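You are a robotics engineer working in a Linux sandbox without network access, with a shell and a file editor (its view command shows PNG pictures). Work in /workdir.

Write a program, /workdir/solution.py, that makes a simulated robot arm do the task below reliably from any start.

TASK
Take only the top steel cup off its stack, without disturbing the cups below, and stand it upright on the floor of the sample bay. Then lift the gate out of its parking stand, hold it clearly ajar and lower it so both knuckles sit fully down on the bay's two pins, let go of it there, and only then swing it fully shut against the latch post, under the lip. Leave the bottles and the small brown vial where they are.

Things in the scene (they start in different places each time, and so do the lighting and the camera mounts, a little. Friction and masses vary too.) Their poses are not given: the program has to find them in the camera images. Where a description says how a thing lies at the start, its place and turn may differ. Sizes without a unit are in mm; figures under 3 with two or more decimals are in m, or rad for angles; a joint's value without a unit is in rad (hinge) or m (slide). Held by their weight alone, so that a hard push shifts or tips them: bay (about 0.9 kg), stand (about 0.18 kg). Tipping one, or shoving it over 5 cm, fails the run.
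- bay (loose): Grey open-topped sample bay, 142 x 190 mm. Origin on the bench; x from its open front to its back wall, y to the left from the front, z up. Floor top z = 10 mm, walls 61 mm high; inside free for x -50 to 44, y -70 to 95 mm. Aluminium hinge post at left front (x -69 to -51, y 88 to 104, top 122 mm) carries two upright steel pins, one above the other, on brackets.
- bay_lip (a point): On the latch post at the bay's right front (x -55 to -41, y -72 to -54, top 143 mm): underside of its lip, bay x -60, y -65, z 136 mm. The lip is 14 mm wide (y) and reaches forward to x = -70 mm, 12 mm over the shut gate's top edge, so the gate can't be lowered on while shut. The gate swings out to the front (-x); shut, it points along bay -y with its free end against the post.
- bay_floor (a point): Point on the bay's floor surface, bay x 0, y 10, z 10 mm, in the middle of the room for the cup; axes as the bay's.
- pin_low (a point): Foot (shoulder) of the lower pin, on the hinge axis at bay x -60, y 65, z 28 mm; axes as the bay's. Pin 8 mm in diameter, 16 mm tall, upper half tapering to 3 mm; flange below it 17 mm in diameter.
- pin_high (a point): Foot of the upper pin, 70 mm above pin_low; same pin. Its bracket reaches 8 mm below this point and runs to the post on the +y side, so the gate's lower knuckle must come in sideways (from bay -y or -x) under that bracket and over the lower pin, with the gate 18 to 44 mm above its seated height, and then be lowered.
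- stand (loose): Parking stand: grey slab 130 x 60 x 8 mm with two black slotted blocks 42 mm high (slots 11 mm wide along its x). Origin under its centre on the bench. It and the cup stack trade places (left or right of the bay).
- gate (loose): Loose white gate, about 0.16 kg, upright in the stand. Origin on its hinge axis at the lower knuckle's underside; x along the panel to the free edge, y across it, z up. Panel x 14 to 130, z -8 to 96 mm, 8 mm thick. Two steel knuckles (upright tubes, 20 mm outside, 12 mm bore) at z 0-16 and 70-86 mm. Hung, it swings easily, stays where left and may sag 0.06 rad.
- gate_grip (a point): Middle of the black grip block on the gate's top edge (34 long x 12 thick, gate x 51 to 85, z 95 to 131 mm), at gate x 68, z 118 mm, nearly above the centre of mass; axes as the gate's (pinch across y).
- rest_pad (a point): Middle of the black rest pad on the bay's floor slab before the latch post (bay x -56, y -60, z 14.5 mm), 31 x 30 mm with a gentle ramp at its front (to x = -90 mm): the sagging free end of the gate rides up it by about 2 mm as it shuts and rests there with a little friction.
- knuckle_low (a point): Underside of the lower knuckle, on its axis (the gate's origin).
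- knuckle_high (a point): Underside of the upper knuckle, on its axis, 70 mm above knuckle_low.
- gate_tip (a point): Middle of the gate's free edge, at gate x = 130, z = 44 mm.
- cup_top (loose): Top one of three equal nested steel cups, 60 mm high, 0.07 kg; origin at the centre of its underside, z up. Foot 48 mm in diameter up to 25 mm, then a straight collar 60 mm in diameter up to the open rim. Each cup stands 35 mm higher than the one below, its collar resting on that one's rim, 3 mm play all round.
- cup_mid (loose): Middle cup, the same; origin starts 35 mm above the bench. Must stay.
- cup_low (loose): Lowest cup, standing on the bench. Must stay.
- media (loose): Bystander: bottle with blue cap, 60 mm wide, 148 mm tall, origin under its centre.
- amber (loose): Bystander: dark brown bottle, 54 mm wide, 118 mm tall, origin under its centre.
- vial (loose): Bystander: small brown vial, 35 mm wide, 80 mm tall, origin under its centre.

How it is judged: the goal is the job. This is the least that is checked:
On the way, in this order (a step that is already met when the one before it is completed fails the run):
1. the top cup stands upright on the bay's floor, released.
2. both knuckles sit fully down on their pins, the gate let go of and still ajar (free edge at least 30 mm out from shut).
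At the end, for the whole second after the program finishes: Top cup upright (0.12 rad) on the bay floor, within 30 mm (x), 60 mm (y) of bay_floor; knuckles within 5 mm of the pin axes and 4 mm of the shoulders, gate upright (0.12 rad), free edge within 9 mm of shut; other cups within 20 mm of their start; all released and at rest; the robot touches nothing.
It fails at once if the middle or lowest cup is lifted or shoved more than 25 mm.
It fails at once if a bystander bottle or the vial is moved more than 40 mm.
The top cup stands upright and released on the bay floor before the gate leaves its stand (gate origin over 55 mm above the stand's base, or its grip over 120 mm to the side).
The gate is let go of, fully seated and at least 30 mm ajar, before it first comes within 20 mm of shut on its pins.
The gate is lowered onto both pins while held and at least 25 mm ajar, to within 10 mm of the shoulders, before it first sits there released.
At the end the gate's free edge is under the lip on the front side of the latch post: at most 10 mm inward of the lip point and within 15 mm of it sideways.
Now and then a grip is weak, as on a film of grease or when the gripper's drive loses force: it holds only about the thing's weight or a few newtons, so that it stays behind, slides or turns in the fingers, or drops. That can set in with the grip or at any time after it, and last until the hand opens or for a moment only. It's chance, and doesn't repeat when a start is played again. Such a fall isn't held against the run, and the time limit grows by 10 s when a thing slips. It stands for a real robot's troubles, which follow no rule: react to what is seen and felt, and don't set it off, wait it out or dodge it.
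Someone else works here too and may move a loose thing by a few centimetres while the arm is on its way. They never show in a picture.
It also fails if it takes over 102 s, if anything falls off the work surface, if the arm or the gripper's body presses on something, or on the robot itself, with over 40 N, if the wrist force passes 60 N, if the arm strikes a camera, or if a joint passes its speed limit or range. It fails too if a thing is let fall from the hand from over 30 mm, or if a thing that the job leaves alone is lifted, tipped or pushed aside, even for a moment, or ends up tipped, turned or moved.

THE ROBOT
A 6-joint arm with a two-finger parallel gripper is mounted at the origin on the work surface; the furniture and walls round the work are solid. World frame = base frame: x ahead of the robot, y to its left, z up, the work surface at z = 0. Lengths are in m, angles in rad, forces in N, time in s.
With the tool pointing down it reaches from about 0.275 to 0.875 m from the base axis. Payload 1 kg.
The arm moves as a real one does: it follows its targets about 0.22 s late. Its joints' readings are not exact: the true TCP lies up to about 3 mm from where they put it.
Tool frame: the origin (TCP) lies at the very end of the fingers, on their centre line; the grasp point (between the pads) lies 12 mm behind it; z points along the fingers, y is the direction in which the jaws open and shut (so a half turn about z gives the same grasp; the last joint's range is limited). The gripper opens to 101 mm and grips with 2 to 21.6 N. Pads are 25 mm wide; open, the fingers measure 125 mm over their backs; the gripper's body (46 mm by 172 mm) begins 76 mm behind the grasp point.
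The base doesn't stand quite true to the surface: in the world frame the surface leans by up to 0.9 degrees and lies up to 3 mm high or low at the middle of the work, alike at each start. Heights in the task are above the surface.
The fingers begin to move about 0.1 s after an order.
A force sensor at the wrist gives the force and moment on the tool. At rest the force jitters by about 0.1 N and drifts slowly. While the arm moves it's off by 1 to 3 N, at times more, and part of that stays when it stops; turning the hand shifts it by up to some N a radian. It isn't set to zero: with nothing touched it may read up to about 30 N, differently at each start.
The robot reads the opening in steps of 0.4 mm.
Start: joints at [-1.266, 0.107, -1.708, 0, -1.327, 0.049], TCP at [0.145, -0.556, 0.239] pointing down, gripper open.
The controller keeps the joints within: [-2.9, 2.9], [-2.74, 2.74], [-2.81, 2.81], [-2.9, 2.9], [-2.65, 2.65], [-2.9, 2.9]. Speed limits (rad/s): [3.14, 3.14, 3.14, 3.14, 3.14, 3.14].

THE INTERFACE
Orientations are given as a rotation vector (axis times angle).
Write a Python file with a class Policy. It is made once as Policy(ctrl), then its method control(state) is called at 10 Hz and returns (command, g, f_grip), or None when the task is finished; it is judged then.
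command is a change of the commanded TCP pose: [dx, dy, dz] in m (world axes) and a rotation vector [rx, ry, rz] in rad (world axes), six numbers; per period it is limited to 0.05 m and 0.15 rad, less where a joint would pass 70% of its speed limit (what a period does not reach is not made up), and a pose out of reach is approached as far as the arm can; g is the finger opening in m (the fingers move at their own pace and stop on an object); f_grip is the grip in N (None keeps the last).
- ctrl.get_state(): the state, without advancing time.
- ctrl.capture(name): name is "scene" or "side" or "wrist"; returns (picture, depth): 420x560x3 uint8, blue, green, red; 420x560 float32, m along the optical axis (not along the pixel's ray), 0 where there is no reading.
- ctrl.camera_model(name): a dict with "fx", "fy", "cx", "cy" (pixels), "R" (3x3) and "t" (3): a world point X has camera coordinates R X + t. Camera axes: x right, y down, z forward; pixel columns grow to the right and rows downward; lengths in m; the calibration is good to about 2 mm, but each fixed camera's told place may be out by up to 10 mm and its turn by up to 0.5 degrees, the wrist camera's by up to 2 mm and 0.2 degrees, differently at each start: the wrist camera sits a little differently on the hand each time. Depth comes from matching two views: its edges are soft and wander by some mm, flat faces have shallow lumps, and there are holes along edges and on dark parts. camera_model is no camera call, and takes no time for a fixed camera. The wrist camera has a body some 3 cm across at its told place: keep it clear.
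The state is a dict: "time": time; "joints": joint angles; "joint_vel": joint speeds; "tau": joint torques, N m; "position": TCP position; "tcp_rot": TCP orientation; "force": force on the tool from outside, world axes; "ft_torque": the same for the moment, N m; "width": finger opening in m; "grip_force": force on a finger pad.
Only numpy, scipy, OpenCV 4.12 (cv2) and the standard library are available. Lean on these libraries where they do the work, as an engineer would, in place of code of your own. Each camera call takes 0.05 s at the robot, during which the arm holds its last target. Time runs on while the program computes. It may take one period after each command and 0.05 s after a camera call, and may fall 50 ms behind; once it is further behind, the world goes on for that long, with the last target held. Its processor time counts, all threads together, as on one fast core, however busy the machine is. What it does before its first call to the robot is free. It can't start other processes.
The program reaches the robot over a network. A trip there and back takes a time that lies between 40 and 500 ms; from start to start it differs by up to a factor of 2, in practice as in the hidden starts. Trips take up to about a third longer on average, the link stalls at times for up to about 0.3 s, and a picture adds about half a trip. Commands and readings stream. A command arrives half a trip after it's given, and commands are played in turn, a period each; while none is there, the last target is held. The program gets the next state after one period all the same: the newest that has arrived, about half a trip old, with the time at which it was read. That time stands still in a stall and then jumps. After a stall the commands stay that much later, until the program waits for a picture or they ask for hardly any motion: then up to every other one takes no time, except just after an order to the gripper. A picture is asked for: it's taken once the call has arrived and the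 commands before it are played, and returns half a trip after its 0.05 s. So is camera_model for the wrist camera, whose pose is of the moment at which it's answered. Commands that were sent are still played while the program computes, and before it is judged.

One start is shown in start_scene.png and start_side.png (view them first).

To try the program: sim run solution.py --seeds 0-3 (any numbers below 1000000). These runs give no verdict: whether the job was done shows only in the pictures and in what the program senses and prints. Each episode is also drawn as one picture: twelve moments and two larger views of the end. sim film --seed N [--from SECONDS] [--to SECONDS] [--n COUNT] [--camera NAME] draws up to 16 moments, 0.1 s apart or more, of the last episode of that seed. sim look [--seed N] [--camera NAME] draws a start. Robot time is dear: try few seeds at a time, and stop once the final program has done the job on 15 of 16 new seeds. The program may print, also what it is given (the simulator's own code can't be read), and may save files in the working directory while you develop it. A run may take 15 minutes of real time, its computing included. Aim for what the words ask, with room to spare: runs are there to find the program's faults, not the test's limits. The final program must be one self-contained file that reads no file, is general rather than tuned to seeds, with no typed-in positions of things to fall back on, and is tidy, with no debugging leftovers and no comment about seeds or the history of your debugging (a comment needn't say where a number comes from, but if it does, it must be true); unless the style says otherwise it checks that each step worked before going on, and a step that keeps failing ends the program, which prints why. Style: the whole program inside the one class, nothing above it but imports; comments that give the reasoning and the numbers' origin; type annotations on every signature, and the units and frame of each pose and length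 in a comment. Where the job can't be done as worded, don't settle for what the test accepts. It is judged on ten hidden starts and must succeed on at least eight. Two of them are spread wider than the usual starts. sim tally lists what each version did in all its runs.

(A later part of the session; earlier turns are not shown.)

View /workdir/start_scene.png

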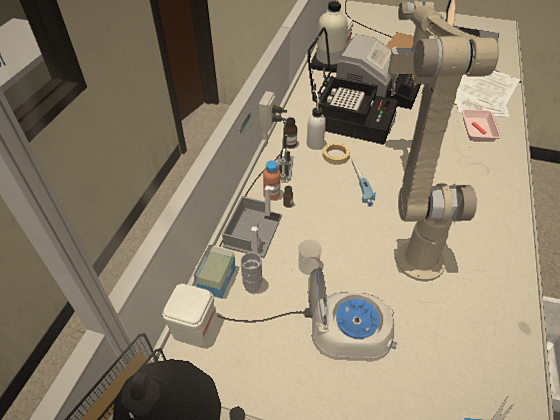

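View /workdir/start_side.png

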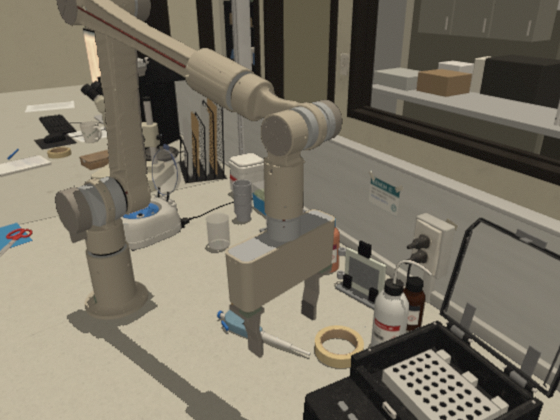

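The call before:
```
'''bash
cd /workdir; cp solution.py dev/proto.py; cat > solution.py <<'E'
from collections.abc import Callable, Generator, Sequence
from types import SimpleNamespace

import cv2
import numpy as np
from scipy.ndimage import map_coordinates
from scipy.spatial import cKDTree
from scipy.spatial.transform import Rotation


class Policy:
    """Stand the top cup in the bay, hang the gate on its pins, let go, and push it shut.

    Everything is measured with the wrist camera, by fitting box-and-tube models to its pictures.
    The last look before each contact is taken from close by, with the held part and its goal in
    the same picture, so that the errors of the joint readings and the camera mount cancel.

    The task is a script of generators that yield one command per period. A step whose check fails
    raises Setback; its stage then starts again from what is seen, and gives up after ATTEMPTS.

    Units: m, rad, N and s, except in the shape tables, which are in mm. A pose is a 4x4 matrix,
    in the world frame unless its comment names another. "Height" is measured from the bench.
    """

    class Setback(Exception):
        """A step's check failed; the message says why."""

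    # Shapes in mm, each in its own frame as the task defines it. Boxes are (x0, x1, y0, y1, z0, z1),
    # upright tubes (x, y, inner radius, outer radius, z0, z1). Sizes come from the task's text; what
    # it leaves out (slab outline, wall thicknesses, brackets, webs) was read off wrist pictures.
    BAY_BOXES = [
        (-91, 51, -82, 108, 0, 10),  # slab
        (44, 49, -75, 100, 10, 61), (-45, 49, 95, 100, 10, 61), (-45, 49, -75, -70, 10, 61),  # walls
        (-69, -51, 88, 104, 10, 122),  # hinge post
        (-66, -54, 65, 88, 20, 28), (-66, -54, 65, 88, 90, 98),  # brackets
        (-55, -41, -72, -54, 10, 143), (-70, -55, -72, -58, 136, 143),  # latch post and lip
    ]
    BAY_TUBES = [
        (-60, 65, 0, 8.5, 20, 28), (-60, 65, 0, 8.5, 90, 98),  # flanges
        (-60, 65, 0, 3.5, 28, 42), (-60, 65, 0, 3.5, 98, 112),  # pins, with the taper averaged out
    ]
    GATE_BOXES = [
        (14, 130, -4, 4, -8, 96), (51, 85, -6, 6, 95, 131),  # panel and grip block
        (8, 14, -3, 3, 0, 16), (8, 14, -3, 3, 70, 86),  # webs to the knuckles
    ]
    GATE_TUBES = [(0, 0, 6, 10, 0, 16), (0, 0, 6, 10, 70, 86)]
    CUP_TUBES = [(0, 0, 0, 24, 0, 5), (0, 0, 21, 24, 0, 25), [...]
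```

        yield from self.settle()
        if self.grasp:
            self.grasp.part.pose = self.tcp() @ self.grasp.pose
        self.grasp, self.opening, self.squeeze = None, opening, self.FULL_GRIP
        for _ in range(25):
            yield from self.wait(1)
            if self.state["width"] > opening - 0.004:
                return
        raise self.Setback("the fingers do not open")

    # ---------------------------------------------------------------- after a fall

    def find_fallen(self, part: SimpleNamespace) -> Generator:
        """Look for a lost part, first from above where the hand is, then along the whole bench."""
        self.opening = 0.101
        x, y = self.tcp()[:2, 3]
        here = (np.clip(x - 0.02, 0.36, self.SURVEY[1][0]), y, self.SURVEY[1][2])
        for spot in (here, *self.SURVEY):
            yield from self.cruise(self.down(spot, 0.0), spot[2])
            view = yield from self.look()
            guesses = [T for blob in self.new_blobs(view) for T in self.resting_poses(part, blob)]
            guesses += [self.search(view, part)[0]]
            if part is self.gate:
                guesses += [self.hung(a) for a in np.arange(0, 1.5, 0.05)]
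            part.pose = self.best_fit(view, part, guesses, self.FREE)
            if part.pose is not None:
                return
        raise self.Setback(f"cannot find the {part.name}")

    def new_blobs(self, view: SimpleNamespace) -> list[np.ndarray]:
        """Points (m, world) of the three largest patches that were not there before the last pick."""
        fresh = view.sound & (view.height > 0.005) & (view.height < 0.16) & (view.points[..., 0] < self.wall_x - 0.01)
        fresh[fresh] = np.isinf(cKDTree(self.background).query(view.points[fresh], distance_upper_bound=0.007)[0])
        joined = cv2.dilate(fresh.astype(np.uint8), np.ones((7, 7), np.uint8))
        labels = cv2.connectedComponents(joined)[1]
        sizes = np.bincount(labels[fresh], minlength=1)
        return [view.points[fresh & (labels == k)].astype(float) for k in np.argsort(-sizes)[:3] if sizes[k] > 300]

    def resting_poses(self, part: SimpleNamespace, blob: np.ndarray) -> list[np.ndarray]:
        """Poses in which a part might lie where the points `blob` (m, world) are."""
        centre = blob.mean(0)
        turns = np.linspace(0, 2 * np.pi, 24, endpoint=False)
        if part is self.cup:  # as high as it is wide, so its middle is 30 mm below its top however it lies
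            centre[2] = np.percentile(blob[:, 2], 98) - 0.03
            tips = [(0, 0), (0, np.pi)] + [(turn, np.pi / 2) for turn in turns]
            return [self.pose(centre, (0, 0, turn)) @ self.pose(turn=(0, tip, 0)) @ self.pose((0, 0, -0.03))
                    for turn, tip in tips]
        # The gate shows one face of its panel, whose plane is the blob's.
        normal = np.linalg.svd(blob - centre, full_matrices=False)[2][2]
        face = self.pose(centre, Rotation.align_vectors(normal * np.sign(normal[2]), (0, 0, 1))[0].as_rotvec())
        return [face @ self.pose(turn=(0, 0, turn)) @ self.pose(turn=(side * np.pi / 2, 0, 0))
                @ self.pose((-0.068, -side * 0.004, -0.049)) for side in (1, -1) for turn in turns]

    def stand_gate_up(self) -> Generator:
        """Pinch a lying gate lightly by the ends of its block and hinge it up about its lower edge."""
        gate = self.gate

        def plan() -> np.ndarray:
            # Jaws along the gate's x; fingertips 5 mm past the block's middle, but 2 mm off the bench.
            spot = self.apply(gate.pose, self.GATE_GRIP) - (0, 0, 0.005)
            spot[2] = max(spot[2], self.plane @ (*spot[:2], 1) + 0.002)
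            # First choice: the camera over the panel, where it will face the gate's outer side.
            options = [self.down(spot, self.yaw(gate.pose) + turn) for turn in (np.pi / 2, -np.pi / 2)]
            options = [T for T in options if abs(self.twist(T)) < self.MAX_TWIST]
            return self.roomiest(options, [0.001 * abs(self.twist(T)) for T in options],
                                 self.make_hand(0.06), self.obstacles(spot, gate))

        if abs(gate.pose[2, 0]) > 0.45:
            raise self.Setback("the gate lies too steeply askew to be picked up")
        self.squeeze = 5.0  # N: carries its 1.6 N, yet lets it turn between the pads
        yield from self.take(gate, plan, 0.034, 0.06)
        foot = self.apply(gate.pose, (self.GATE_GRIP[0], 0, -0.008))  # middle of the lower edge, m, world
        swing = Rotation.align_vectors((0, 0, 1), gate.pose[:3, 2])[0].as_rotvec()
        arc = [self.pose(foot, share * swing) @ self.pose(-foot) @ gate.pose for share in np.linspace(0, 1, 9)]
        offset = self.target[:3, 3] - self.apply(gate.pose, self.GATE_GRIP)
        yield from self.travel(*[self.down(self.apply(T, self.GATE_GRIP) + offset, self.yaw(self.target)) for T in arc],
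                               speed=0.09)
        yield from self.settle()
        self.grasp.pose = self.relative(self.target, arc[-1])
        self.squeeze = self.FULL_GRIP
        yield from self.wait(3)
        yield from self.travel(self.raised(self.target, 0.015), speed=0.06)
        view = yield from self.look()
        self.check_grasp(view)

    def stand_cup_up(self) -> Generator:
        """Take a lying cup with the hand leaning towards its mouth, and set it down leaning the other way."""
        raise self.Setback("the cup lies on its side")
        yield

    # ---------------------------------------------------------------- moving

    def step(self, T: np.ndarray) -> tuple[np.ndarray, float, float]:
        """Command that moves the target to the TCP pose T, unless the fingers have closed on nothing."""
        if self.grasp and self.state["width"] < self.grasp.width - 0.006:
            self.lose_part()
        turn = Rotation.from_matrix(T[:3, :3] @ self.target[:3, :3].T).as_rotvec()
        command = np.r_[T[:3, 3] - self.target[:3, 3], turn]
        self.target = T
        return command, self.opening, self.squeeze

    def wait(self, periods: int) -> Generator:
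        """Hold the target."""
        for _ in range(periods):
            yield self.step(self.target)

    def settle(self) -> Generator:
        """Wait, for 2 s at most, until the readings show the arm at rest on its target."""
        yield from self.wait(2)
        for _ in range(18):
            if self.gap(self.tcp(), self.target) < 0.0015 and abs(self.state["joint_vel"]).max() < 0.03:
                return
            yield from self.wait(1)

    def travel(self, *poses: np.ndarray, speed: float = 0.3, stop: Callable[[], bool] | None = None) -> Generator:
        """Move straight through TCP poses at `speed` m/s, easing the corners, until stop() is true."""
        # A pose becomes position, heading and lean. The heading is counted from the arm's bearing,
        # so that the hand always turns the way that keeps the last joint within its range.
        knots = []
        for T in (self.target, *poses):
            heading = np.arctan2(T[1, 3], T[0, 3]) + self.twist(T)
            lean = Rotation.from_matrix(self.relative(self.down((0, 0, 0), heading), T)[:3, :3]).as_rotvec()
            knots.append(np.r_[T[:3, 3], heading, lean])
        legs = np.diff(knots, axis=0)
        # 1.25 rad/s keeps under the 0.15 rad a period that a command may turn.
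        durations = np.maximum(np.linalg.norm(legs[:, :3], axis=1) / speed, np.linalg.norm(legs[:, 3:], axis=1) / 1.25)
        times = np.r_[0, np.cumsum(durations + 1e-4)]
        ticks = np.linspace(0, times[-1], int(times[-1] / 0.1) + 2)
        ease = np.array([1, 2, 2, 1]) / 6 if speed > 0.1 else np.array([1, 1]) / 2
        moves = [np.convolve(np.diff(np.interp(ticks, times, column)), ease) for column in np.transpose(knots)]
        for q in knots[0] + np.cumsum(moves, axis=1).T:
            yield self.step(self.down(q[:3], q[3]) @ self.pose(turn=q[4:]))
            if stop and stop():
                return

    def cruise(self, goal: np.ndarray, z: float, speed: float = 0.35) -> Generator:
        """Go to the TCP pose `goal`; unless it is close by, at world height `z` m and away from the wall."""
        path = []
        if self.gap(goal, self.at_z(self.target, goal[2, 3])) > 0.02 or abs(self.twist(goal) - self.twist(self.target)) > 0.3:
            path = [self.at_z(T, z) for T in (self.target, self.target, goal, goal)]
            for T in path[1:3]:  # the hand sweeps a circle of 0.09 m radius when it turns
                T[0, 3] = min(T[0, 3], self.wall_x - 0.12)
        yield from self.travel(*path, goal, speed=speed)

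    def push_exceeds(self, limit: float) -> Callable[[], bool]:
        """A test for the wrist force having changed by `limit` N from now; motion alone adds up to 3 N."""
        start = self.state["force"]

        def test() -> bool:
            return bool(np.linalg.norm(self.state["force"] - start) > limit)
        return test

    def pad_is_pressed(self) -> bool:
        """Whether a pad feels more than the hinge's and rest pad's friction, which read about 0.1 N."""
        return self.state["grip_force"] > 0.45

    # ---------------------------------------------------------------- keeping clear

    def obstacles(self, near: np.ndarray, without: SimpleNamespace | None = None, radius: float = 0.3) -> np.ndarray:
        """Clutter and wall points (m, world) within `radius` m of `near`, less those of one part."""
        points = self.clutter
        if without is not None:
            points = points[self.distance(without, self.apply(np.linalg.inv(without.pose), points)) > 0.012]
        y, z = np.mgrid[-0.6:0.6:0.008, 0.05:0.32:0.02].reshape(2, -1)  # the wall measured 0.31 m high
        points = np.vstack([points, np.c_[np.full(len(y), self.wall_x), y, z]])
        return points[np.linalg.norm(points[:, :2] - near[:2], axis=1) < radius]

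    def clearance(self, shape: SimpleNamespace, T: np.ndarray, points: np.ndarray) -> float:
        """Distance (m) from a shape at pose T to `points`, ignoring two stray ones; 30 mm counts as free."""
        local = self.apply(np.linalg.inv(T), points)
        local = local[((local > shape.lo - 0.03) & (local < shape.hi + 0.03)).all(1)]
        return float(np.sort(np.r_[self.distance(shape, local), [0.03] * 3])[2])

    def roomiest(self, options: Sequence[np.ndarray], effort: Sequence[float], hand: SimpleNamespace,
                 points: np.ndarray) -> np.ndarray:
        """The TCP pose with the most clearance, less its `effort` (m of clearance it is worth to avoid it)."""
        room = np.array([self.clearance(hand, T, points) for T in options])
        if not len(room) or room.max() < -0.002:
            raise self.Setback("there is no room for the hand")
        return options[int(np.argmax(room - effort))]

    def make_hand(self, opening: float) -> SimpleNamespace:
        """The hand `opening` m open, in the tool frame, drawn out backwards to cover its approach."""
        half = opening * 500  # mm
        return self.make_shape([
            (-13, 13, half, half + 14, -330, 0), (-13, 13, -half - 14, -half, -330, 0),  # fingers
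            (-14, 14, -half - 38, half + 38, -330, -68),  # their slides, read off wrist pictures
            (-23, 23, -86, 86, -330, -88),  # body
            (0, 86, -36, 0, -330, -130),  # camera, told at (69, -18, -148) mm
            (-60, 60, -60, 60, -330, -200),  # wrist
        ], [])

    def height_above(self, part: SimpleNamespace, z: float) -> float:
        """How far (m) a part's lowest point is above world height `z` m."""
        return float(self.apply(part.pose, part.skin)[:, 2].min() - z)

    # ---------------------------------------------------------------- seeing

    def look(self) -> Generator:
        """Come to rest, take a wrist picture and bring the clutter map up to date; return the view."""
        yield from self.settle()
        image, depth = self.ctrl.capture("wrist")
        if self.lens is None:  # the mount is fixed, so one trip over the network for it is enough
            self.lens = self.ctrl.camera_model("wrist")
            self.state = self.ctrl.get_state()
            camera = np.linalg.inv(self.pose(self.lens["t"], Rotation.from_matrix(self.lens["R"]).as_rotvec()))
            self.mount = self.relative(self.tcp(), camera)
        self.state = self.ctrl.get_state()
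        # The arm is still sagging at its first reading, and commands can be cut short. High up, where
        # nothing can be pushing the hand aside, such a difference is taken out of the target.
        if self.target[2, 3] > 0.25 and self.gap(self.tcp(), self.target) > 0.003:
            self.target = self.tcp()
        view = self.make_view(image, depth, self.tcp(), self.state["width"])
        self.update_clutter(view)
        return view

    def make_view(self, image: np.ndarray, depth: np.ndarray, tcp: np.ndarray, width: float) -> SimpleNamespace:
        """Per-pixel data of a picture taken at TCP pose `tcp` with the fingers `width` m open."""
        view = SimpleNamespace(tcp=tcp, camera=tcp @ self.mount, depth=depth)
        v, u = np.indices(depth.shape)
        rays = np.dstack([(u - self.lens["cx"]) / self.lens["fx"], (v - self.lens["cy"]) / self.lens["fy"], np.ones(u.shape)])
        view.points = self.apply(view.camera, rays * depth[..., None])  # m, world
        valid = depth > 0
        self.fit_bench(view.points[::4, ::4][valid[::4, ::4]])
        view.height = (view.points @ (-self.plane[0], -self.plane[1], 1) - self.plane[2]).astype(np.float32)
        # Extremes over 3x3 pixels bridge the small holes and the wander of the depth's edges.
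        box = np.ones((3, 3), np.uint8)
        view.nearest = cv2.erode(np.where(valid, depth, np.float32(9)), box)
        view.filled = np.where(valid, depth, cv2.erode(view.nearest, box))
        view.high = cv2.dilate(np.where(valid, view.height, np.float32(-1)), box)
        view.low = cv2.erode(np.where(valid, view.height, np.float32(1)), box)
        # Sound pixels are neither smeared across an edge (steeper than 5 in 1) nor on the hand.
        view.sound = valid & (cv2.dilate(depth, box) - view.nearest < 10 * depth / self.lens["fx"])
        close = valid & (depth < 0.19)
        x, y, z = self.apply(self.mount, rays[close] * depth[close][:, None]).T  # m, tool frame
        fingers = (abs(x) < 0.018) & (abs(y) > width / 2 - 0.003) & (abs(y) < width / 2 + 0.025) & (z < 0.004)
        view.sound[close] &= ~(fingers | ((abs(x) < 0.03) & (z < -0.055)))
        # In log brightness an edge is as strong in shadow as in light.
        view.grey = cv2.GaussianBlur(np.log(image.mean(2, dtype=np.float32) + 10), (0, 0), 0.6)
        return view

    def fit_bench(self, points: np.ndarray) -> None:
        """Fit the bench's plane to `points` (m, world), in bands narrow enough to leave out the bay's floor."""
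        # The first band allows for the stated 0.9 degrees of lean and 3 mm of offset.
        bands = (0.012, 0.005, 0.003, 0.002) if self.plane is None else (0.005, 0.003, 0.002)
        plane = np.zeros(3) if self.plane is None else self.plane
        rows = np.c_[points[:, :2], np.ones(len(points))]
        for band in bands:
            on = abs(points[:, 2] - rows @ plane) < band
            if on.sum() > 1000:
                plane = np.linalg.lstsq(rows[on], points[on, 2], rcond=None)[0]
        self.plane = plane

    def update_clutter(self, view: SimpleNamespace) -> None:
        """Drop remembered points that the view sees through, and add what it sees above the bench."""
        behind = self.lookup(view, view.nearest, self.clutter, 0.0) - self.project(view, self.clutter)[1]
        seen = view.points[::2, ::2][(view.sound & (view.height > 0.005))[::2, ::2]]
        if self.grasp:  # what hangs in the hand is no obstacle, even if it has slid
            held = view.tcp @ self.grasp.pose
            seen = seen[self.distance(self.grasp.part, self.apply(np.linalg.inv(held), seen)) > 0.03]
        self.clutter = self.thin(np.vstack([seen, self.clutter[(behind < 0.008) | (behind > 1)]]), 0.005)

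    def follow(self, view: SimpleNamespace, part: SimpleNamespace) -> None:
        """Measure a part again near its last pose, allowing for its having been moved by some cm."""
        pose = self.refine(view, part, part.pose, part.slack)
        if self.support(view, part, pose)[1] < 0.85:
            centre = self.apply(part.pose, (part.lo + part.hi) / 2)
            shifts = np.mgrid[-0.06:0.061:0.01, -0.06:0.061:0.01, 0:1].reshape(3, -1).T
            moved = [self.pose(centre + shift, (0, 0, turn)) @ self.pose(-centre) @ part.pose
                     for shift in shifts for turn in (-0.15, 0, 0.15)]
            pose = self.best_fit(view, part, [pose] + moved, part.slack)
        if pose is None:
            if part is not self.bay:
                part.pose = None
            raise self.Setback(f"the {part.name} is not where it was")
        part.pose = pose

    def best_fit(self, view: SimpleNamespace, part: SimpleNamespace, guesses: Sequence[np.ndarray],
                 slack: np.ndarray) -> np.ndarray | None:
        """Refine the most promising guessed poses; return the best that the picture bears out, if any."""
        rough = [self.support(view, part, T, 0.008, 300)[0] for T in guesses]
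        best, most = None, 0.05
        for k in np.argsort(rough)[::-1][:6]:
            pose = self.refine(view, part, guesses[k], slack)
            amount, purity = self.support(view, part, pose)
            # The cups left in the stack look just like the one that is wanted.
            offset = pose[:3, 3] - self.stack[:3, 3]
            in_stack = part is self.cup and np.linalg.norm(offset[:2]) < 0.045 and offset[2] < -0.015
            if amount > most and purity > 0.75 and not in_stack:
                best, most = pose, amount
        return best

    def support(self, view: SimpleNamespace, part: SimpleNamespace, T: np.ndarray, tolerance: float = 0.004,
                samples: int = 3000) -> tuple[float, float]:
        """Compare a part at pose T with the depth, to `tolerance` m.

        Returns the share of its camera-facing skin that is seen less the share that is seen
        through, and the share seen of these two together. Hidden skin counts neither way.
        """
        skin = self.apply(T, self.facing(view, part, T, samples)[0])
        behind = self.lookup(view, view.filled, skin, 9.0) - self.project(view, skin)[1]
        seen, through = np.sum(abs(behind) < tolerance), np.sum((behind > tolerance) & (behind < 1))
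        return float((seen - through) / max(len(skin), 1)), float(seen / max(seen + through, 1))

    def facing(self, view: SimpleNamespace, part: SimpleNamespace, T: np.ndarray,
               samples: int | None = None) -> tuple[np.ndarray, np.ndarray]:
        """Points and normals (part's frame) of the skin that faces the camera enough to give sound depth."""
        skin, normal = part.skin[:samples], part.normal[:samples]
        sight = self.relative(T, view.camera)[:3, 3] - skin
        faces = (sight * normal).sum(1) > 0.25 * np.linalg.norm(sight, axis=1)
        return skin[faces], normal[faces]

    def search(self, view: SimpleNamespace, part: SimpleNamespace) -> tuple[np.ndarray, float]:
        """Look all over a view for an upright part at its start height; return a rough pose and its score.

        Its highest point is tried on everything of that height, at each heading. The score is the
        share of its top faces that are there, less the shares that are missing or hemmed in.
        """
        bench = self.bench()
        seeds = view.points[(abs(view.height - part.summit[2]) < 0.005) & (view.depth > 0)]
        seeds = self.thin(self.apply(np.linalg.inv(bench), seeds) * (1, 1, 0), 0.004)
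        if not len(seeds):
            return bench, -1.0
        yaws = np.radians(np.arange(0, 360, 3))
        turns = Rotation.from_euler("z", yaws).as_matrix()
        pivot = part.summit * (1, 1, 0)
        tops, air = (np.einsum("kij,nj->kni", turns, points - pivot) for points in (part.tops, part.air))
        i, k = np.indices((len(seeds), len(yaws))).reshape(2, -1)
        for count, keep in ((6, 3000), (None, 1)):  # a few samples weed out most candidates cheaply
            solid, free = seeds[i, None] + tops[k, :count], seeds[i, None] + air[k, :count]
            rise = self.lookup(view, view.high, self.apply(bench, solid), np.nan) - solid[..., 2]
            block = self.lookup(view, view.low, self.apply(bench, free), np.nan) - free[..., 2]
            score = ((abs(rise) < 0.007).mean(1) - ((rise < -0.012) & (rise > -1)).mean(1)
                     - ((block > -0.005) & (block < 0.03)).mean(1))
            best = np.argsort(-score)[:keep]
            i, k, score = i[best], k[best], score[best]
        pose = bench @ self.pose(seeds[i[0]], (0, 0, yaws[k[0]])) @ self.pose((0, 0, part.start_z) - pivot)
        return pose, float(score[0])

    def refine(self, view: SimpleNamespace, part: SimpleNamespace, T: np.ndarray, slack: np.ndarray) -> np.ndarray:
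        """Fit a part's pose from the guess T, by robust point-to-plane ICP joined with its top edges.

        Only skin that faces the camera is matched, or the far side of a thin wall would catch the
        points. Edges are taken from the depth at first, and from the sharper colour picture at last.
        """
        if part is self.bay:  # it stands on the bench, as this view measures that
            T = self.pose(T[:3, 3]) @ self.pose(-self.bench()[:3, 3]) @ self.bench() @ self.pose(turn=(0, 0, self.yaw(T)))
        centre = (part.lo + part.hi) / 2
        cloud = view.points[view.sound & (view.height > 0.004)]
        inside = (abs(self.apply(np.linalg.inv(T), cloud) - centre) < (part.hi - part.lo) / 2 + 0.015).all(1)
        cloud = np.random.default_rng(0).permutation(self.thin(cloud[inside], 0.002))[:2500]
        # The gate and the bay's pins touch each other: neither may claim the other's points.
        other = self.gate if part is self.bay else self.bay
        if other.pose is not None:
            cloud = cloud[self.distance(other, self.apply(np.linalg.inv(other.pose), cloud)) > 0.002]
        skin, normal = self.facing(view, part, T)
        tree = cKDTree(skin, balanced_tree=False)
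        moved = np.zeros(6)
        # Rounds as (how far a point may be off, m; how far an edge may be off, pixels).
        for band, reach in [(0.012, 16)] * 3 + [(0.006, 8)] * 3 + [(0.004, 3.5)] * 3 + [(0.003, 2.5)] * 2:
            points = self.apply(np.linalg.inv(T), cloud)
            gaps, nearest = tree.query(points, distance_upper_bound=band)
            points, nearest, gaps = points[gaps < band], nearest[gaps < band], gaps[gaps < band]
            offset, way = points - skin[nearest], normal[nearest]
            beside = gaps ** 2 - (offset * way).sum(1) ** 2 > 0.0012 ** 2  # past a face's rim: pull sideways too
            way[beside] = offset[beside] / gaps[beside, None]
            miss = (offset * way).sum(1)
            edge, across, pixels, size = self.find_edges(view, part, T, reach)
            # Cauchy weights. A depth point counts as good to 3 mm only, as neighbours share their errors.
            weight = np.r_[1 / np.hypot(1, 3 * miss / band) / 0.003, 1 / np.hypot(reach / 4, pixels) / size]
            points, way, miss = np.r_[points, edge], np.r_[way, across], np.r_[miss, pixels * size]
            rows = np.r_[np.c_[way, np.cross(points - centre, way)] * weight[:, None], np.diag(1 / slack)]
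            change = np.linalg.lstsq(rows, np.r_[miss * weight, -moved / slack], rcond=None)[0]
            moved += change
            T = T @ self.pose(centre + change[:3], change[3:]) @ self.pose(-centre)
        return T

    def find_edges(self, view: SimpleNamespace, part: SimpleNamespace, T: np.ndarray, reach: float) -> tuple:
        """Find a part's top edges within `reach` pixels of where pose T puts them.

        Returns the edge points that were found and the directions across them (part's frame),
        how many pixels that way each was found, and a pixel's size there (m).
        """
        world = self.apply(T, part.edge)
        pixel, z = self.project(view, world)
        sight = part.edge - self.relative(T, view.camera)[:3, 3]
        across = np.cross(np.cross(part.outward, (0, 0, 1)), sight)
        across /= np.linalg.norm(across, axis=1, keepdims=True)
        way = (self.project(view, self.apply(T, part.edge + 1e-4 * across))[0] - pixel) / 1e-4
        size = 1 / np.linalg.norm(way, axis=1)
        in_depth = reach > 4  # that far off, the colour picture has too many other edges
        steps = np.arange(-reach, reach + 0.01, 1 if in_depth else 0.25)
        u, v = (pixel[:, None] + steps[:, None] * (way * size[:, None])[:, None]).transpose(2, 0, 1)
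        if in_depth:  # where the depth leaves the face's own and falls away
            behind = map_coordinates(view.filled, [v, u], order=0) - z[:, None]
            strength = ((abs(behind[:, :-1]) <= 0.005) & (behind[:, 1:] > 0.005)).astype(float)
            steps = steps[:-1]
        else:
            profile = map_coordinates(view.grey, [v, u], order=1, mode="nearest")
            visible = self.lookup(view, view.nearest, world, 0.0) > z - 0.006
            strength = abs(profile[:, 4:] - profile[:, :-4]) * visible[:, None]
            steps = steps[2:-2]
        shift = steps[np.argmax(strength * np.exp(-0.5 * (steps / reach) ** 2), axis=1)]
        found = (abs(shift) < steps[-1]) & (strength.max(1) > 0.04)
        return part.edge[found], across[found], shift[found], size[found]

    def project(self, view: SimpleNamespace, points: np.ndarray) -> tuple[np.ndarray, np.ndarray]:
        """Pixels (column, row) and depths (m) of world points."""
        local = self.apply(np.linalg.inv(view.camera), points)
        focal, centre = (self.lens["fx"], self.lens["fy"]), (self.lens["cx"], self.lens["cy"])
        return local[..., :2] / np.maximum(local[..., 2:], 0.01) * focal + centre, local[..., 2]

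    def lookup(self, view: SimpleNamespace, layer: np.ndarray, points: np.ndarray, outside: float) -> np.ndarray:
        """A per-pixel layer's values at world points; `outside` for those out of the picture."""
        pixel = np.rint(self.project(view, points)[0]).astype(int)
        u, v = np.clip(pixel[..., 0], 0, layer.shape[1] - 1), np.clip(pixel[..., 1], 0, layer.shape[0] - 1)
        return np.where((u == pixel[..., 0]) & (v == pixel[..., 1]), layer[v, u], outside)

    # ---------------------------------------------------------------- models

    def make_shape(self, boxes: Sequence[tuple], tubes: Sequence[tuple]) -> SimpleNamespace:
        """A shape in m, with its bounds `lo` and `hi`, from tables in mm."""
        shape = SimpleNamespace(boxes=np.reshape(boxes, (-1, 6)) / 1000, tubes=np.reshape(tubes, (-1, 6)) / 1000)
        bounds = np.array([*shape.boxes, *[(x - r, x + r, y - r, y + r, z0, z1) for x, y, _, r, z0, z1 in shape.tubes]])
        shape.lo, shape.hi = bounds[:, ::2].min(0), bounds[:, 1::2].max(0)
        return shape

    def make_part(self, name: str, boxes: Sequence[tuple], tubes: Sequence[tuple], start_z: float,
                  slack: np.ndarray) -> SimpleNamespace:
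        """A shape with the samples by which it is seen; its origin starts `start_z` m above the bench."""
        part = self.make_shape(boxes, tubes)
        part.name, part.start_z, part.slack, part.pose = name, start_z, slack, None
        self.add_skin(part)
        self.add_edges(part)
        self.add_template(part)
        return part

    def add_skin(self, part: SimpleNamespace) -> None:
        """Sample the surface about every 1.5 mm, in random order, with normals (part's frame)."""
        axes = [np.arange(lo - 0.001, hi + 0.002, 0.0015) for lo, hi in zip(part.lo, part.hi)]
        grid = np.stack(np.meshgrid(*axes), -1).reshape(-1, 3)
        grid = np.random.default_rng(0).permutation(grid[abs(self.distance(part, grid)) < 0.00076])
        slope = np.stack([self.distance(part, grid + e) - self.distance(part, grid - e) for e in 1e-5 * np.eye(3)], 1)
        length = np.linalg.norm(slope, axis=1, keepdims=True)
        normal = slope / np.maximum(length, 1e-12)
        skin = grid - self.distance(part, grid)[:, None] * normal
        exposed = (length[:, 0] > 1.5e-5) & (self.distance(part, skin + 0.001 * normal) > 0.0005)
        part.skin, part.normal = skin[exposed], normal[exposed]

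    def add_edges(self, part: SimpleNamespace) -> None:
        """Sample the rims of the top faces, with the level directions out of them (part's frame)."""
        edge, outward = [], []
        for x0, x1, y0, y1, _, z in part.boxes:
            for a, b, out in (((x0, y0), (x1, y0), (0, -1)), ((x0, y1), (x1, y1), (0, 1)),
                              ((x0, y0), (x0, y1), (-1, 0)), ((x1, y0), (x1, y1), (1, 0))):
                # Every 2 mm; but the long rims low down, which matter least, get 16 samples at most.
                count = int(np.clip(np.linalg.norm(np.subtract(a, b)) / 0.002, 3, 50 if z > 0.09 else 16))
                edge += [(*xy, z) for xy in np.linspace(a, b, count + 2)[1:-1]]
                outward += [(*out, 0)] * count
        ring = np.array([(np.cos(a), np.sin(a), 0) for a in np.linspace(0, 2 * np.pi, 24, endpoint=False)])
        for x, y, inner, outer, _, z in part.tubes:
            for radius, side in ((inner, -1), (outer, 1)):
                if radius > 0.005:  # a tapered pin has no rim
                    edge += list((x, y, z) + radius * ring)
                    outward += list(side * ring)
        edge, outward = np.array(edge), np.array(outward, float)
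        # A rim shows only where there is air beside it and above it.
        shows = ((self.distance(part, edge + 0.0015 * outward - (0, 0, 0.0005)) > 0.001)
                 & (self.distance(part, edge - 0.001 * outward + (0, 0, 0.001)) > 0.0005))
        part.edge, part.outward = edge[shows], outward[shows]

    def add_template(self, part: SimpleNamespace) -> None:
        """Sample top faces and the air 8 to 12 mm beside them (m; part's x and y, height at its start)."""
        axes = [np.arange(lo - pad + 0.001, hi + pad, 0.002) for lo, hi, pad in zip(part.lo, part.hi, (0.02, 0.02, 0))]
        grid = np.stack(np.meshgrid(*axes, indexing="ij"), -1)
        inside = self.distance(part, grid.reshape(-1, 3)).reshape(grid.shape[:3]) < 1e-4
        top = np.max(inside * (grid[..., 2] + 0.001 + part.start_z), axis=-1)
        next_to, near, far = (cv2.dilate(top, cv2.getStructuringElement(cv2.MORPH_ELLIPSE, (n, n))) for n in (3, 9, 13))
        xy = grid[:, :, 0, :2]
        tops = np.dstack([xy, top])[(top > 0) & (top > next_to - 0.003)]
        highest = tops[tops[:, 2] > top.max() - 0.001]
        part.summit = highest[np.argmin(np.linalg.norm(highest - highest.mean(0), axis=1))]
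        part.tops, part.air = self.spread(tops, 48), self.spread(np.dstack([xy, far])[far > near + 0.007], 32)

    @staticmethod
    def spread(points: np.ndarray, count: int) -> np.ndarray:
        """Choose points about evenly among their heights, so that small high faces count as large ones do."""
        _, level, sizes = np.unique(np.round(points[:, 2] / 0.012), return_inverse=True, return_counts=True)
        chance = sizes[level] ** -0.8
        return np.random.default_rng(0).choice(points, count, replace=False, p=chance / chance.sum())

    @staticmethod
    def distance(shape: SimpleNamespace, points: np.ndarray) -> np.ndarray:
        """Signed distance (m, negative inside) from a shape to points in its frame."""
        x, y, z = points.T
        solids = [(np.maximum(x0 - x, x - x1), np.maximum(y0 - y, y - y1), np.maximum(z0 - z, z - z1))
                  for x0, x1, y0, y1, z0, z1 in shape.boxes]
        for cx, cy, inner, outer, z0, z1 in shape.tubes:
            r = np.hypot(x - cx, y - cy)
            solids.append((np.maximum(inner - r, r - outer) if inner else r - outer, np.maximum(z0 - z, z - z1)))
        return np.min([np.linalg.norm(np.maximum(excess, 0), axis=0) + np.minimum(np.max(excess, axis=0), 0)
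                       for excess in solids], axis=0)

    # ---------------------------------------------------------------- geometry

    @staticmethod
    def pose(xyz: Sequence[float] = (0, 0, 0), turn: Sequence[float] = (0, 0, 0)) -> np.ndarray:
        """Pose from a position (m) and a rotation vector (rad)."""
        T = np.eye(4)
        T[:3, :3], T[:3, 3] = Rotation.from_rotvec(turn).as_matrix(), xyz
        return T

    @staticmethod
    def apply(T: np.ndarray, points: np.ndarray | Sequence[float]) -> np.ndarray:
        """Carry points (m) from T's own frame into the frame that T is given in."""
        return np.asarray(points) @ T[:3, :3].T + T[:3, 3]

    @staticmethod
    def relative(frame: np.ndarray, T: np.ndarray) -> np.ndarray:
        """Pose T as seen from the pose `frame`."""
        return np.linalg.inv(frame) @ T

    @staticmethod
    def gap(A: np.ndarray, B: np.ndarray) -> float:
        """Distance (m) between two poses' origins."""
        return float(np.linalg.norm(A[:3, 3] - B[:3, 3]))

    @staticmethod
    def yaw(T: np.ndarray) -> float:
        """Heading (rad) of a pose's x axis."""
        return float(np.arctan2(T[1, 0], T[0, 0]))

    @staticmethod
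    def lean(T: np.ndarray) -> float:
        """Angle (rad) of a pose's z axis from straight up."""
        return float(np.arccos(np.clip(T[2, 2], -1, 1)))

    @staticmethod
    def thin(points: np.ndarray, cell: float) -> np.ndarray:
        """Keep the first point in each cube of `cell` m."""
        return points[np.unique(np.rint(points / cell).astype(np.int64) @ (1, 1 << 20, 1 << 40), return_index=True)[1]]

    def twist(self, T: np.ndarray) -> float:
        """A TCP pose's heading (rad) from the arm's bearing: with the hand down, minus the last joint's angle."""
        return (self.yaw(T) - np.arctan2(T[1, 3], T[0, 3]) + np.pi) % (2 * np.pi) - np.pi

    def down(self, xyz: Sequence[float], yaw: float) -> np.ndarray:
        """TCP pose at `xyz` (m, world), pointing down, with the camera's side at heading `yaw` rad."""
        return self.pose(xyz, (0, 0, yaw)) @ self.pose(turn=(np.pi, 0, 0))

    def twisted(self, xyz: Sequence[float], twist: float) -> np.ndarray:
        """The same, with the heading counted from the arm's bearing."""
        return self.down(xyz, np.arctan2(xyz[1], xyz[0]) + twist)

    def raised(self, T: np.ndarray, dz: float) -> np.ndarray:
        """Pose T, `dz` m higher."""
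        return self.pose((0, 0, dz)) @ T

    def at_z(self, T: np.ndarray, z: float) -> np.ndarray:
        """Pose T, moved to world height `z` m."""
        return self.raised(T, z - T[2, 3])

    def tcp(self) -> np.ndarray:
        """The TCP's pose as last read."""
        return self.pose(self.state["position"], self.state["tcp_rot"])

    def bench(self) -> np.ndarray:
        """Pose of the frame that lies in the bench's surface under the base, as last measured."""
        return self.pose((0, 0, self.plane[2]), (self.plane[1], -self.plane[0], 0))
E
cat > dev/wrap.txt <<'E'


import pickle as _pk, os as _os, time as _t
np.set_printoptions(precision=4, suppress=True, linewidth=200, legacy='1.25')
_Base = Policy
class Policy(_Base):
    VERB=False
    def __init__(self, ctrl):
        self._log=[]; self._pics=[]; self._fits=[]; self._notes=[]
        super().__init__(ctrl)
    def note(self,*a):
        s=f"{self.state['time']:.1f} [{len(self._pics)-1}] "+' '.join(map(str,a)); self._notes.append(s)
        if self.VERB: print(s)
    def control(self, state):
        try:
            r = super().control(state)
        except Exception:
            import traceback; print(traceback.format_exc()); r=None
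        self._log.append((state, self.target.copy(), self.opening))
        if r is None:
            try: print('end: cup',(self.relative(self.bay.pose,self.cup.pose)[:3,3]*1e3).round(1),'knuckles',(self.knuckle_offsets()*1e3).round(1).tolist(),'out',round(self.ajar()*130,1),'bay',self.bay.pose[:2,3].round(3),round(self.yaw(self.bay.pose),2))
            except Exception: pass
            self._dump()
        return r
    def _dump(self):
        if not hasattr(self,'_name'):
            self._name=f"{int(_t.time()*100)%10**7}"; print('log',self._name)
        _pk.dump((self._log,self._pics,self._fits),open(f'/workdir/data/r{self._name}.pkl','wb'))
        open(f'/workdir/data/r{self._name}.txt','w').write('\n'.join(self._notes)+'\n')
    def make_view(self, image, depth, tcp, width):
        self._pics.append(dict(image=image,depth=depth,tcp=tcp,mount=self.mount,lens=self.lens,state=self.state,poses={p.name:p.pose for p in (self.bay,self.gate,self.cup)}))
        if self.state['time']>92: self._dump()
        return super().make_view(image,depth,tcp,width)
    def _rec(self,view,part,before,tag):
        if part.pose is None: return
        self._fits.append((len(self._pics)-1, part.edge, before, part.pose))
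        ex=''
        if part is self.gate and self.gap(part.pose,self.hung(0))<.06: ex=f"kn {(self.knuckle_offsets()*1e3).round(1).tolist()} out {self.ajar()*130:.1f}"
        self.note(tag,part.name,'sup',np.round(self.support(view,part,part.pose),2),'shift',((part.pose-before)[:3,3]*1e3).round(1),'lean',round(self.lean(part.pose),3),ex,'w',round(self.state['width']*1e3,1),'pad',round(self.state['grip_force'],2))
    def follow(self, view, part):
        b=part.pose; super().follow(view,part); self._rec(view,part,b,'follow')
    def check_grasp(self, view):
        p=self.grasp.part; b=view.tcp@self.grasp.pose; super().check_grasp(view); self._rec(view,p,b,'held')
    def best_fit(self, view, part, guesses, slack):
        r=super().best_fit(view,part,guesses,slack); self.note('best_fit',part.name,len(guesses),None if r is None else (r[:3,3].round(3),r[:3,2].round(2),np.round(self.support(view,part,r),2)))
        if r is not None: self._fits.append((len(self._pics)-1, part.edge, r, r))
        return r
    def search(self, view, part):
        r=super().search(view,part); self.note('search',part.name,round(r[1],2),r[0][:3,3].round(3),round(self.yaw(r[0]),2)); return r
    def roomiest(self, options, effort, hand, points):
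        r=super().roomiest(options,effort,hand,points); self.note('room',round(self.clearance(hand,r,points)*1e3,1),'twist',round(self.twist(r),2),'wall',round(self.wall_x,4)); return r
    def choose_ajar(self):
        r=super().choose_ajar(); p=self.obstacles(self.bay.pose[:3,3], self.bay); self.note('ajar',round(r,2),round(self.clearance(self.gate,self.hung(r),p),3),round(self.clearance(self.gate,self.hung(r,.03,.03),p),3)); return r
    def gate_grasp(self):
        r=super().gate_grasp(); self.note('gate room',round(self.clearance(self.make_hand(.06),r,self.obstacles(r[:3,3],self.gate))*1e3,1)); return r
E
dev/go.sh 1,4; cat $(ls -t data/*.txt | head -2)
```

```text
seed 1: ran (80.18 s, 3.34 s of it while the program computed)
  peaks (forces smoothed over 0.04 s; joint_speed as a share of its limit): {'wrist_N': 3.25, 'joint_speed': 0.44}
  printed:
    19.1 s, move_cup: the cup does not keep still
    25.4 s, move_cup: the cup does not keep still
    31.6 s, move_cup: the cup does not keep still
    Done: the cup is in the bay and the gate is hung and shut.
    end: cup [1.4 6.2 9.2] knuckles [[1.3, 1.2, -0.9], [-0.1, -1.6, -1.0]] out 1.9 bay [ 0.543 -0.04 ] 0.17
    log 2689359
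seed 4: ran (55.74 s, 2.72 s of it while the program computed)
  peaks (forces smoothed over 0.04 s; joint_speed as a share of its limit): {'wrist_N': 3.41, 'joint_speed': 0.52}
  printed:
    Done: the cup is in the bay and the gate is hung and shut.
    end: cup [-0.1 -5.   9.1] knuckles [[0.2, 0.4, -1.0], [-0.5, -2.1, -1.1]] out 1.7 bay [0.542 0.012] -0.09
    log 2687526
seed 1 drawn, picture: /workdir/pics/film_13_1.png
seed 4 drawn, picture: /workdir/pics/film_13_4.png
2 run
4.0 [0] search bay 0.61 [ 0.539 -0.04   0.001] 0.16
4.0 [0] search gate 0.26 [ 0.645 -0.348  0.015] -2.46
4.0 [0] search cup 0.9 [ 0.459 -0.26   0.072] 2.25
6.4 [1] search bay 0.77 [ 0.547 -0.036  0.002] 0.16
6.4 [1] search gate 0.7 [0.448 0.313 0.019] -1.47
6.4 [1] search cup 0.35 [ 0.465 -0.258  0.072] -2.25
8.6 [2] search bay 0.11 [0.191 0.3   0.005] 2.09
8.6 [2] search gate 0.75 [0.452 0.318 0.02 ] -1.47
8.6 [2] search cup 0.15 [0.234 0.335 0.075] 0.58
8.6 [2] room 2.6 twist -1.0 wall 0.6523
12.2 [3] follow cup sup [0.78 0.95] shift [ 4.4 -2.4 -0.8] lean 0.004  w 100.6 pad 0.0
12.2 [3] room 3.2 twist 1.6 wall 0.6523
15.4 [4] follow cup sup [0.81 0.95] shift [-5.   0.4  0.2] lean 0.006  w 100.6 pad 0.0
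15.4 [4] room -0.1 twist 2.2 wall 0.6523
17.0 [5] follow cup sup [0.79 0.95] shift [-0.7 -1.1  0. ] lean 0.01  w 100.6 pad 0.0
17.0 [5] room -0.4 twist 1.8 wall 0.6523
18.6 [6] follow cup sup [0.81 0.95] shift [0.3 0.9 0.1] lean 0.005  w 100.6 pad 0.0
18.6 [6] room -3.2 twist 1.4 wall 0.6523
19.1 [6] room -3.2 twist 1.4 wall 0.6523
20.1 [7] follow cup sup [0.78 0.94] shift [-0.   0.9 -0.2] lean 0.01  w 100.6 pad 0.0
20.1 [7] room 3.3 twist 2.0 wall 0.6523
21.7 [8] follow cup sup [0.77 0.94] shift [-0.4 -1.4  0.1] lean 0.011  w 100.6 pad 0.0
21.7 [8] room -0.6 twist 1.6 wall 0.6523
23.2 [9] follow cup sup [0.8  0.95] shift [ 0.3  0.8 -0.1] lean 0.01  w 100.6 pad 0.0
23.2 [9] room 0.1 twist 2.2 wall 0.6523
24.9 [10] follow cup sup [0.79 0.94] shift [-0.4 -1.1  0. ] lean 0.014  w 100.6 pad 0.0
24.9 [10] room -0.4 twist 1.8 wall 0.6523
25.4 [10] room -0.4 twist 1.8 wall 0.6523
26.4 [11] follow cup sup [0.8  0.95] shift [ 0.2  0.6 -0.1] lean 0.009  w 100.6 pad 0.0
26.4 [11] room -2.3 twist 2.2 wall 0.6523
28.0 [12] follow cup sup [0.81 0.96] shift [-0.1 -0.5 -0. ] lean 0.014  w 100.6 pad 0.0
28.0 [12] room -0.2 twist 1.8 wall 0.6523
29.6 [13] follow cup sup [0.82 0.96] shift [ 0.5  0.3 -0. ] lean 0.007  w 100.6 pad 0.0
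29.6 [13] room -1.5 twist 2.2 wall 0.6523
31.1 [14] follow cup sup [0.79 0.95] shift [-0.3 -0.6  0.2] lean 0.012  w 100.6 pad 0.0
31.1 [14] room -0.3 twist 1.8 wall 0.6523
31.6 [14] room -0.3 twist 1.8 wall 0.6523
32.6 [15] follow cup sup [0.8  0.95] shift [-0.1  0.9 -0.1] lean 0.007  w 100.6 pad 0.0
32.6 [15] room -4.0 twist 1.6 wall 0.6523
36.0 [16] held cup sup [0.78 0.95] shift [-2.1  2.5 -0.4] lean 0.022  w 59.2 pad 21.59
36.5 [16] room 18.8 twist -2.81 wall 0.6523
42.0 [17] held cup sup [0.77 0.95] shift [-0. -0. -0.] lean 0.021  w 59.2 pad 21.59
42.0 [17] follow bay sup [0.6  0.98] shift [ 2.7 -7.  -0.6] lean 0.006  w 59.2 pad 21.59
42.0 [17] room 19.9 twist -2.81 wall 0.6523
44.7 [18] held cup sup [0.77 0.95] shift [0.2 0.1 0. ] lean 0.018  w 59.2 pad 21.59
48.0 [19] follow bay sup [0.73 0.98] shift [-0.  -0.1  0. ] lean 0.006  w 75.9 pad 0.0
48.0 [19] follow cup sup [0.71 0.9 ] shift [ 0.1 -1.1 -1.8] lean 0.023  w 75.9 pad 0.0
48.0 [19] gate room 30.0
53.6 [20] best_fit gate 508 (array([0.45 , 0.316, 0.018]), array([-0., -0.,  1.]), array([0.47, 0.79]))
53.6 [20] follow gate sup [0.47 0.79] shift [-1.3 -3.2  0.2] lean 0.004  w 60.0 pad 0.0
53.6 [20] gate room -7.3
57.3 [21] best_fit gate 45 (array([0.447, 0.317, 0.032]), array([ 0.01, -0.01,  1.  ]), array([0.48, 0.83]))
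57.3 [21] held gate sup [0.48 0.83] shift [-2.9  0.7  0.1] lean 0.011  w 12.0 pad 21.54
57.9 [21] ajar 0.6 -0.002 0.016
61.6 [22] best_fit gate 45 (array([0.449, 0.006, 0.176]), array([0.  , 0.01, 1.  ]), array([0.49, 0.82]))
61.6 [22] held gate sup [0.49 0.82] shift [ 0.2 -0.8 -0.1] lean 0.01  w 12.0 pad 21.54
61.6 [22] follow bay sup [0.65 0.95] shift [-6.7  4.5  0.1] lean 0.009  w 12.0 pad 21.54
61.6 [22] ajar 0.6 0.003 0.024
64.2 [23] best_fit gate 45 (array([0.442, 0.011, 0.06 ]), array([0.01, 0.01, 1.  ]), array([0.44, 0.8 ]))
64.2 [23] held gate sup [0.44 0.8 ] shift [ 0.  -0.  -0.6] lean 0.013 kn [[-29.8, -0.1, 29.7], [-29.6, 0.3, 29.7]] out 99.7 w 12.0 pad 21.54
64.2 [23] follow bay sup [0.69 0.99] shift [ 0.6  1.2 -1.1] lean 0.009  w 12.0 pad 21.54
65.7 [24] best_fit gate 45 (array([0.472, 0.017, 0.059]), array([ 0.01, -0.  ,  1.  ]), array([0.5 , 0.86]))
65.7 [24] held gate sup [0.5  0.86] shift [-0.  -0.1 -0.1] lean 0.009 kn [[-0.3, -0.1, 29.9], [-0.2, -0.2, 29.9]] out 78.2 w 12.0 pad 21.54
65.7 [24] follow bay sup [0.71 0.99] shift [ 0.9 -0.6  0.2] lean 0.009  w 12.0 pad 21.54
67.9 [25] held gate sup [0.48 0.85] shift [0.2 0.3 0.5] lean 0.008 kn [[0.3, 0.2, 1.0], [-0.1, -0.1, 1.0]] out 77.6 w 12.0 pad 21.54
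67.9 [25] follow bay sup [0.68 1.  ] shift [-0.   0.  -0.4] lean 0.009  w 12.0 pad 21.54
69.7 [26] best_fit gate 508 (array([0.475, 0.019, 0.029]), array([-0.03, -0.05,  1.  ]), array([0.48, 0.84]))
69.7 [26] follow gate sup [0.48 0.84] shift [ 2.2  1.7 -1.3] lean 0.059 kn [[2.7, 1.5, -0.1], [-0.7, -1.3, -0.3]] out 76.8 w 56.1 pad 0.0
72.6 [27] follow bay sup [0.57 0.99] shift [ 0.5 -2.6  0.4] lean 0.009  w 56.1 pad 0.08
72.6 [27] best_fit gate 508 (array([0.473, 0.017, 0.029]), array([ 0.04, -0.04,  1.  ]), array([0.47, 0.82]))
72.6 [27] follow gate sup [0.47 0.82] shift [-0.1  0.1 -0.2] lean 0.058 kn [[-0.1, 2.7, -0.5], [1.5, -0.6, -0.6]] out 8.9 w 56.1 pad 0.08
78.7 [28] follow bay sup [0.65 0.96] shift [ 0.2 -0.6  0.7] lean 0.009  w 56.1 pad 0.0
78.7 [28] follow gate sup [0.51 0.85] shift [ 1.8 -1.8  0.2] lean 0.042 kn [[1.3, 1.2, -0.9], [-0.1, -1.6, -1.0]] out 1.9 w 56.1 pad 0.0
4.2 [0] search bay 0.38 [ 0.537  0.008 -0.002] -0.05
4.2 [0] search gate 0.29 [ 0.656 -0.367  0.012] -2.78
4.2 [0] search cup 0.9 [ 0.427 -0.299  0.069] -2.62
6.4 [1] search bay 0.77 [ 0.544  0.014 -0.001] -0.1
6.4 [1] search gate 0.81 [0.386 0.353 0.017] -1.68
6.4 [1] search cup 0.1 [0.673 0.176 0.068] 2.67
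8.7 [2] search bay 0.08 [ 0.67   0.484 -0.   ] -0.52
8.7 [2] search gate 0.85 [0.394 0.356 0.017] -1.68
8.7 [2] search cup 0.19 [0.243 0.302 0.072] -0.47
8.7 [2] room 30.0 twist -0.6 wall 0.6524
12.2 [3] follow cup sup [0.75 0.93] shift [ 1.4 -1.2 -0.7] lean 0.003  w 100.6 pad 0.0
12.2 [3] room 30.0 twist -0.6 wall 0.6524
15.6 [4] held cup sup [0.74 0.94] shift [1.1 0.8 0.3] lean 0.009  w 59.2 pad 21.6
16.0 [4] room 15.5 twist -2.8 wall 0.6524
19.5 [5] held cup sup [0.73 0.94] shift [-0.2 -0.1  0. ] lean 0.014  w 59.2 pad 21.6
19.5 [5] follow bay sup [0.54 0.98] shift [ 0.8 -4.3 -0.1] lean 0.006  w 59.2 pad 21.6
19.5 [5] room 15.9 twist -2.8 wall 0.6524
22.2 [6] held cup sup [0.75 0.94] shift [ 0.2  0.1 -0.1] lean 0.009  w 59.2 pad 21.6
25.5 [7] follow bay sup [0.7  0.98] shift [0.1 0.  0.1] lean 0.005  w 75.9 pad 0.0
25.5 [7] follow cup sup [0.69 0.89] shift [-0.1 -0.7 -1.6] lean 0.017  w 75.9 pad 0.0
25.5 [7] gate room 24.3
30.9 [8] best_fit gate 508 (array([0.39 , 0.358, 0.015]), array([-0.01,  0.01,  1.  ]), array([0.49, 0.81]))
30.9 [8] follow gate sup [0.49 0.81] shift [-1.4  0.2 -0.8] lean 0.013  w 60.0 pad 0.0
30.9 [8] gate room 4.7
34.5 [9] best_fit gate 45 (array([0.39 , 0.359, 0.03 ]), array([-0.01,  0.01,  1.  ]), array([0.49, 0.85]))
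34.5 [9] held gate sup [0.49 0.85] shift [-0.5  1.   0.4] lean 0.007  w 12.0 pad 21.57
35.2 [9] ajar 0.6 0.03 0.03
38.6 [10] best_fit gate 45 (array([0.461, 0.083, 0.176]), array([ 0.01, -0.  ,  1.  ]), array([0.43, 0.81]))
38.6 [10] held gate sup [0.43 0.81] shift [-0.3  0.5  0.1] lean 0.009  w 12.0 pad 21.6
38.6 [10] follow bay sup [0.67 0.97] shift [-1.7  4.7  0.1] lean 0.007  w 12.0 pad 21.6
38.6 [10] ajar 0.4 0.027 0.03
41.2 [11] best_fit gate 45 (array([0.46 , 0.086, 0.058]), array([0.01, 0.  , 1.  ]), array([0.5 , 0.85]))
41.2 [11] held gate sup [0.5  0.85] shift [-0.1 -0.1 -0.3] lean 0.01 kn [[-29.7, -0.2, 30.1], [-29.6, -0.0, 30.1]] out 77.1 w 12.0 pad 21.6
41.2 [11] follow bay sup [0.7  0.99] shift [ 0.1  0.5 -0.9] lean 0.007  w 12.0 pad 21.6
42.7 [12] best_fit gate 45 (array([0.49 , 0.085, 0.057]), array([ 0.  , -0.01,  1.  ]), array([0.45, 0.84]))
42.7 [12] held gate sup [0.45 0.84] shift [0.4 0.2 0.4] lean 0.006 kn [[0.1, 0.2, 30.4], [-0.2, -0.2, 30.4]] out 52.2 w 12.0 pad 21.6
42.7 [12] follow bay sup [0.66 0.99] shift [ 0.5 -0.6  0.4] lean 0.008  w 12.0 pad 21.6
45.0 [13] held gate sup [0.49 0.87] shift [-0.3 -0.2 -0.1] lean 0.01 kn [[-0.2, -0.3, 0.4], [-0.0, -0.1, 0.4]] out 51.9 w 12.0 pad 21.6
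45.0 [13] follow bay sup [0.64 0.99] shift [ 0.   0.2 -0.4] lean 0.009  w 12.0 pad 21.6
46.7 [14] best_fit gate 508 (array([0.491, 0.085, 0.027]), array([-0.03, -0.05,  1.  ]), array([0.46, 0.81]))
46.7 [14] follow gate sup [0.46 0.81] shift [ 1.7  2.2 -0.6] lean 0.055 kn [[1.3, 1.9, -0.1], [-0.9, -1.6, -0.2]] out 52.8 w 56.1 pad 0.0
49.3 [15] follow bay sup [0.57 0.99] shift [-0.4 -1.5  0.3] lean 0.008  w 56.1 pad 0.09
49.3 [15] best_fit gate 508 (array([0.488, 0.084, 0.026]), array([ 0.03, -0.05,  1.  ]), array([0.49, 0.84]))
49.3 [15] follow gate sup [0.49 0.84] shift [-1.9  0.3 -0.5] lean 0.06 kn [[-1.5, 1.8, -0.7], [0.6, -1.5, -0.9]] out 6.0 w 56.1 pad 0.09
54.1 [16] follow bay sup [0.65 0.97] shift [-1.3 -0.6  0.3] lean 0.008  w 56.1 pad 0.0
54.1 [16] best_fit gate 508 (array([0.489, 0.082, 0.026]), array([-0.01, -0.03,  1.  ]), array([0.47, 0.83]))
54.1 [16] follow gate sup [0.47 0.83] shift [ 0.7 -1.8 -0.1] lean 0.033 kn [[0.2, 0.4, -1.0], [-0.5, -2.1, -1.1]] out 1.7 w 56.1 pad 0.0
```

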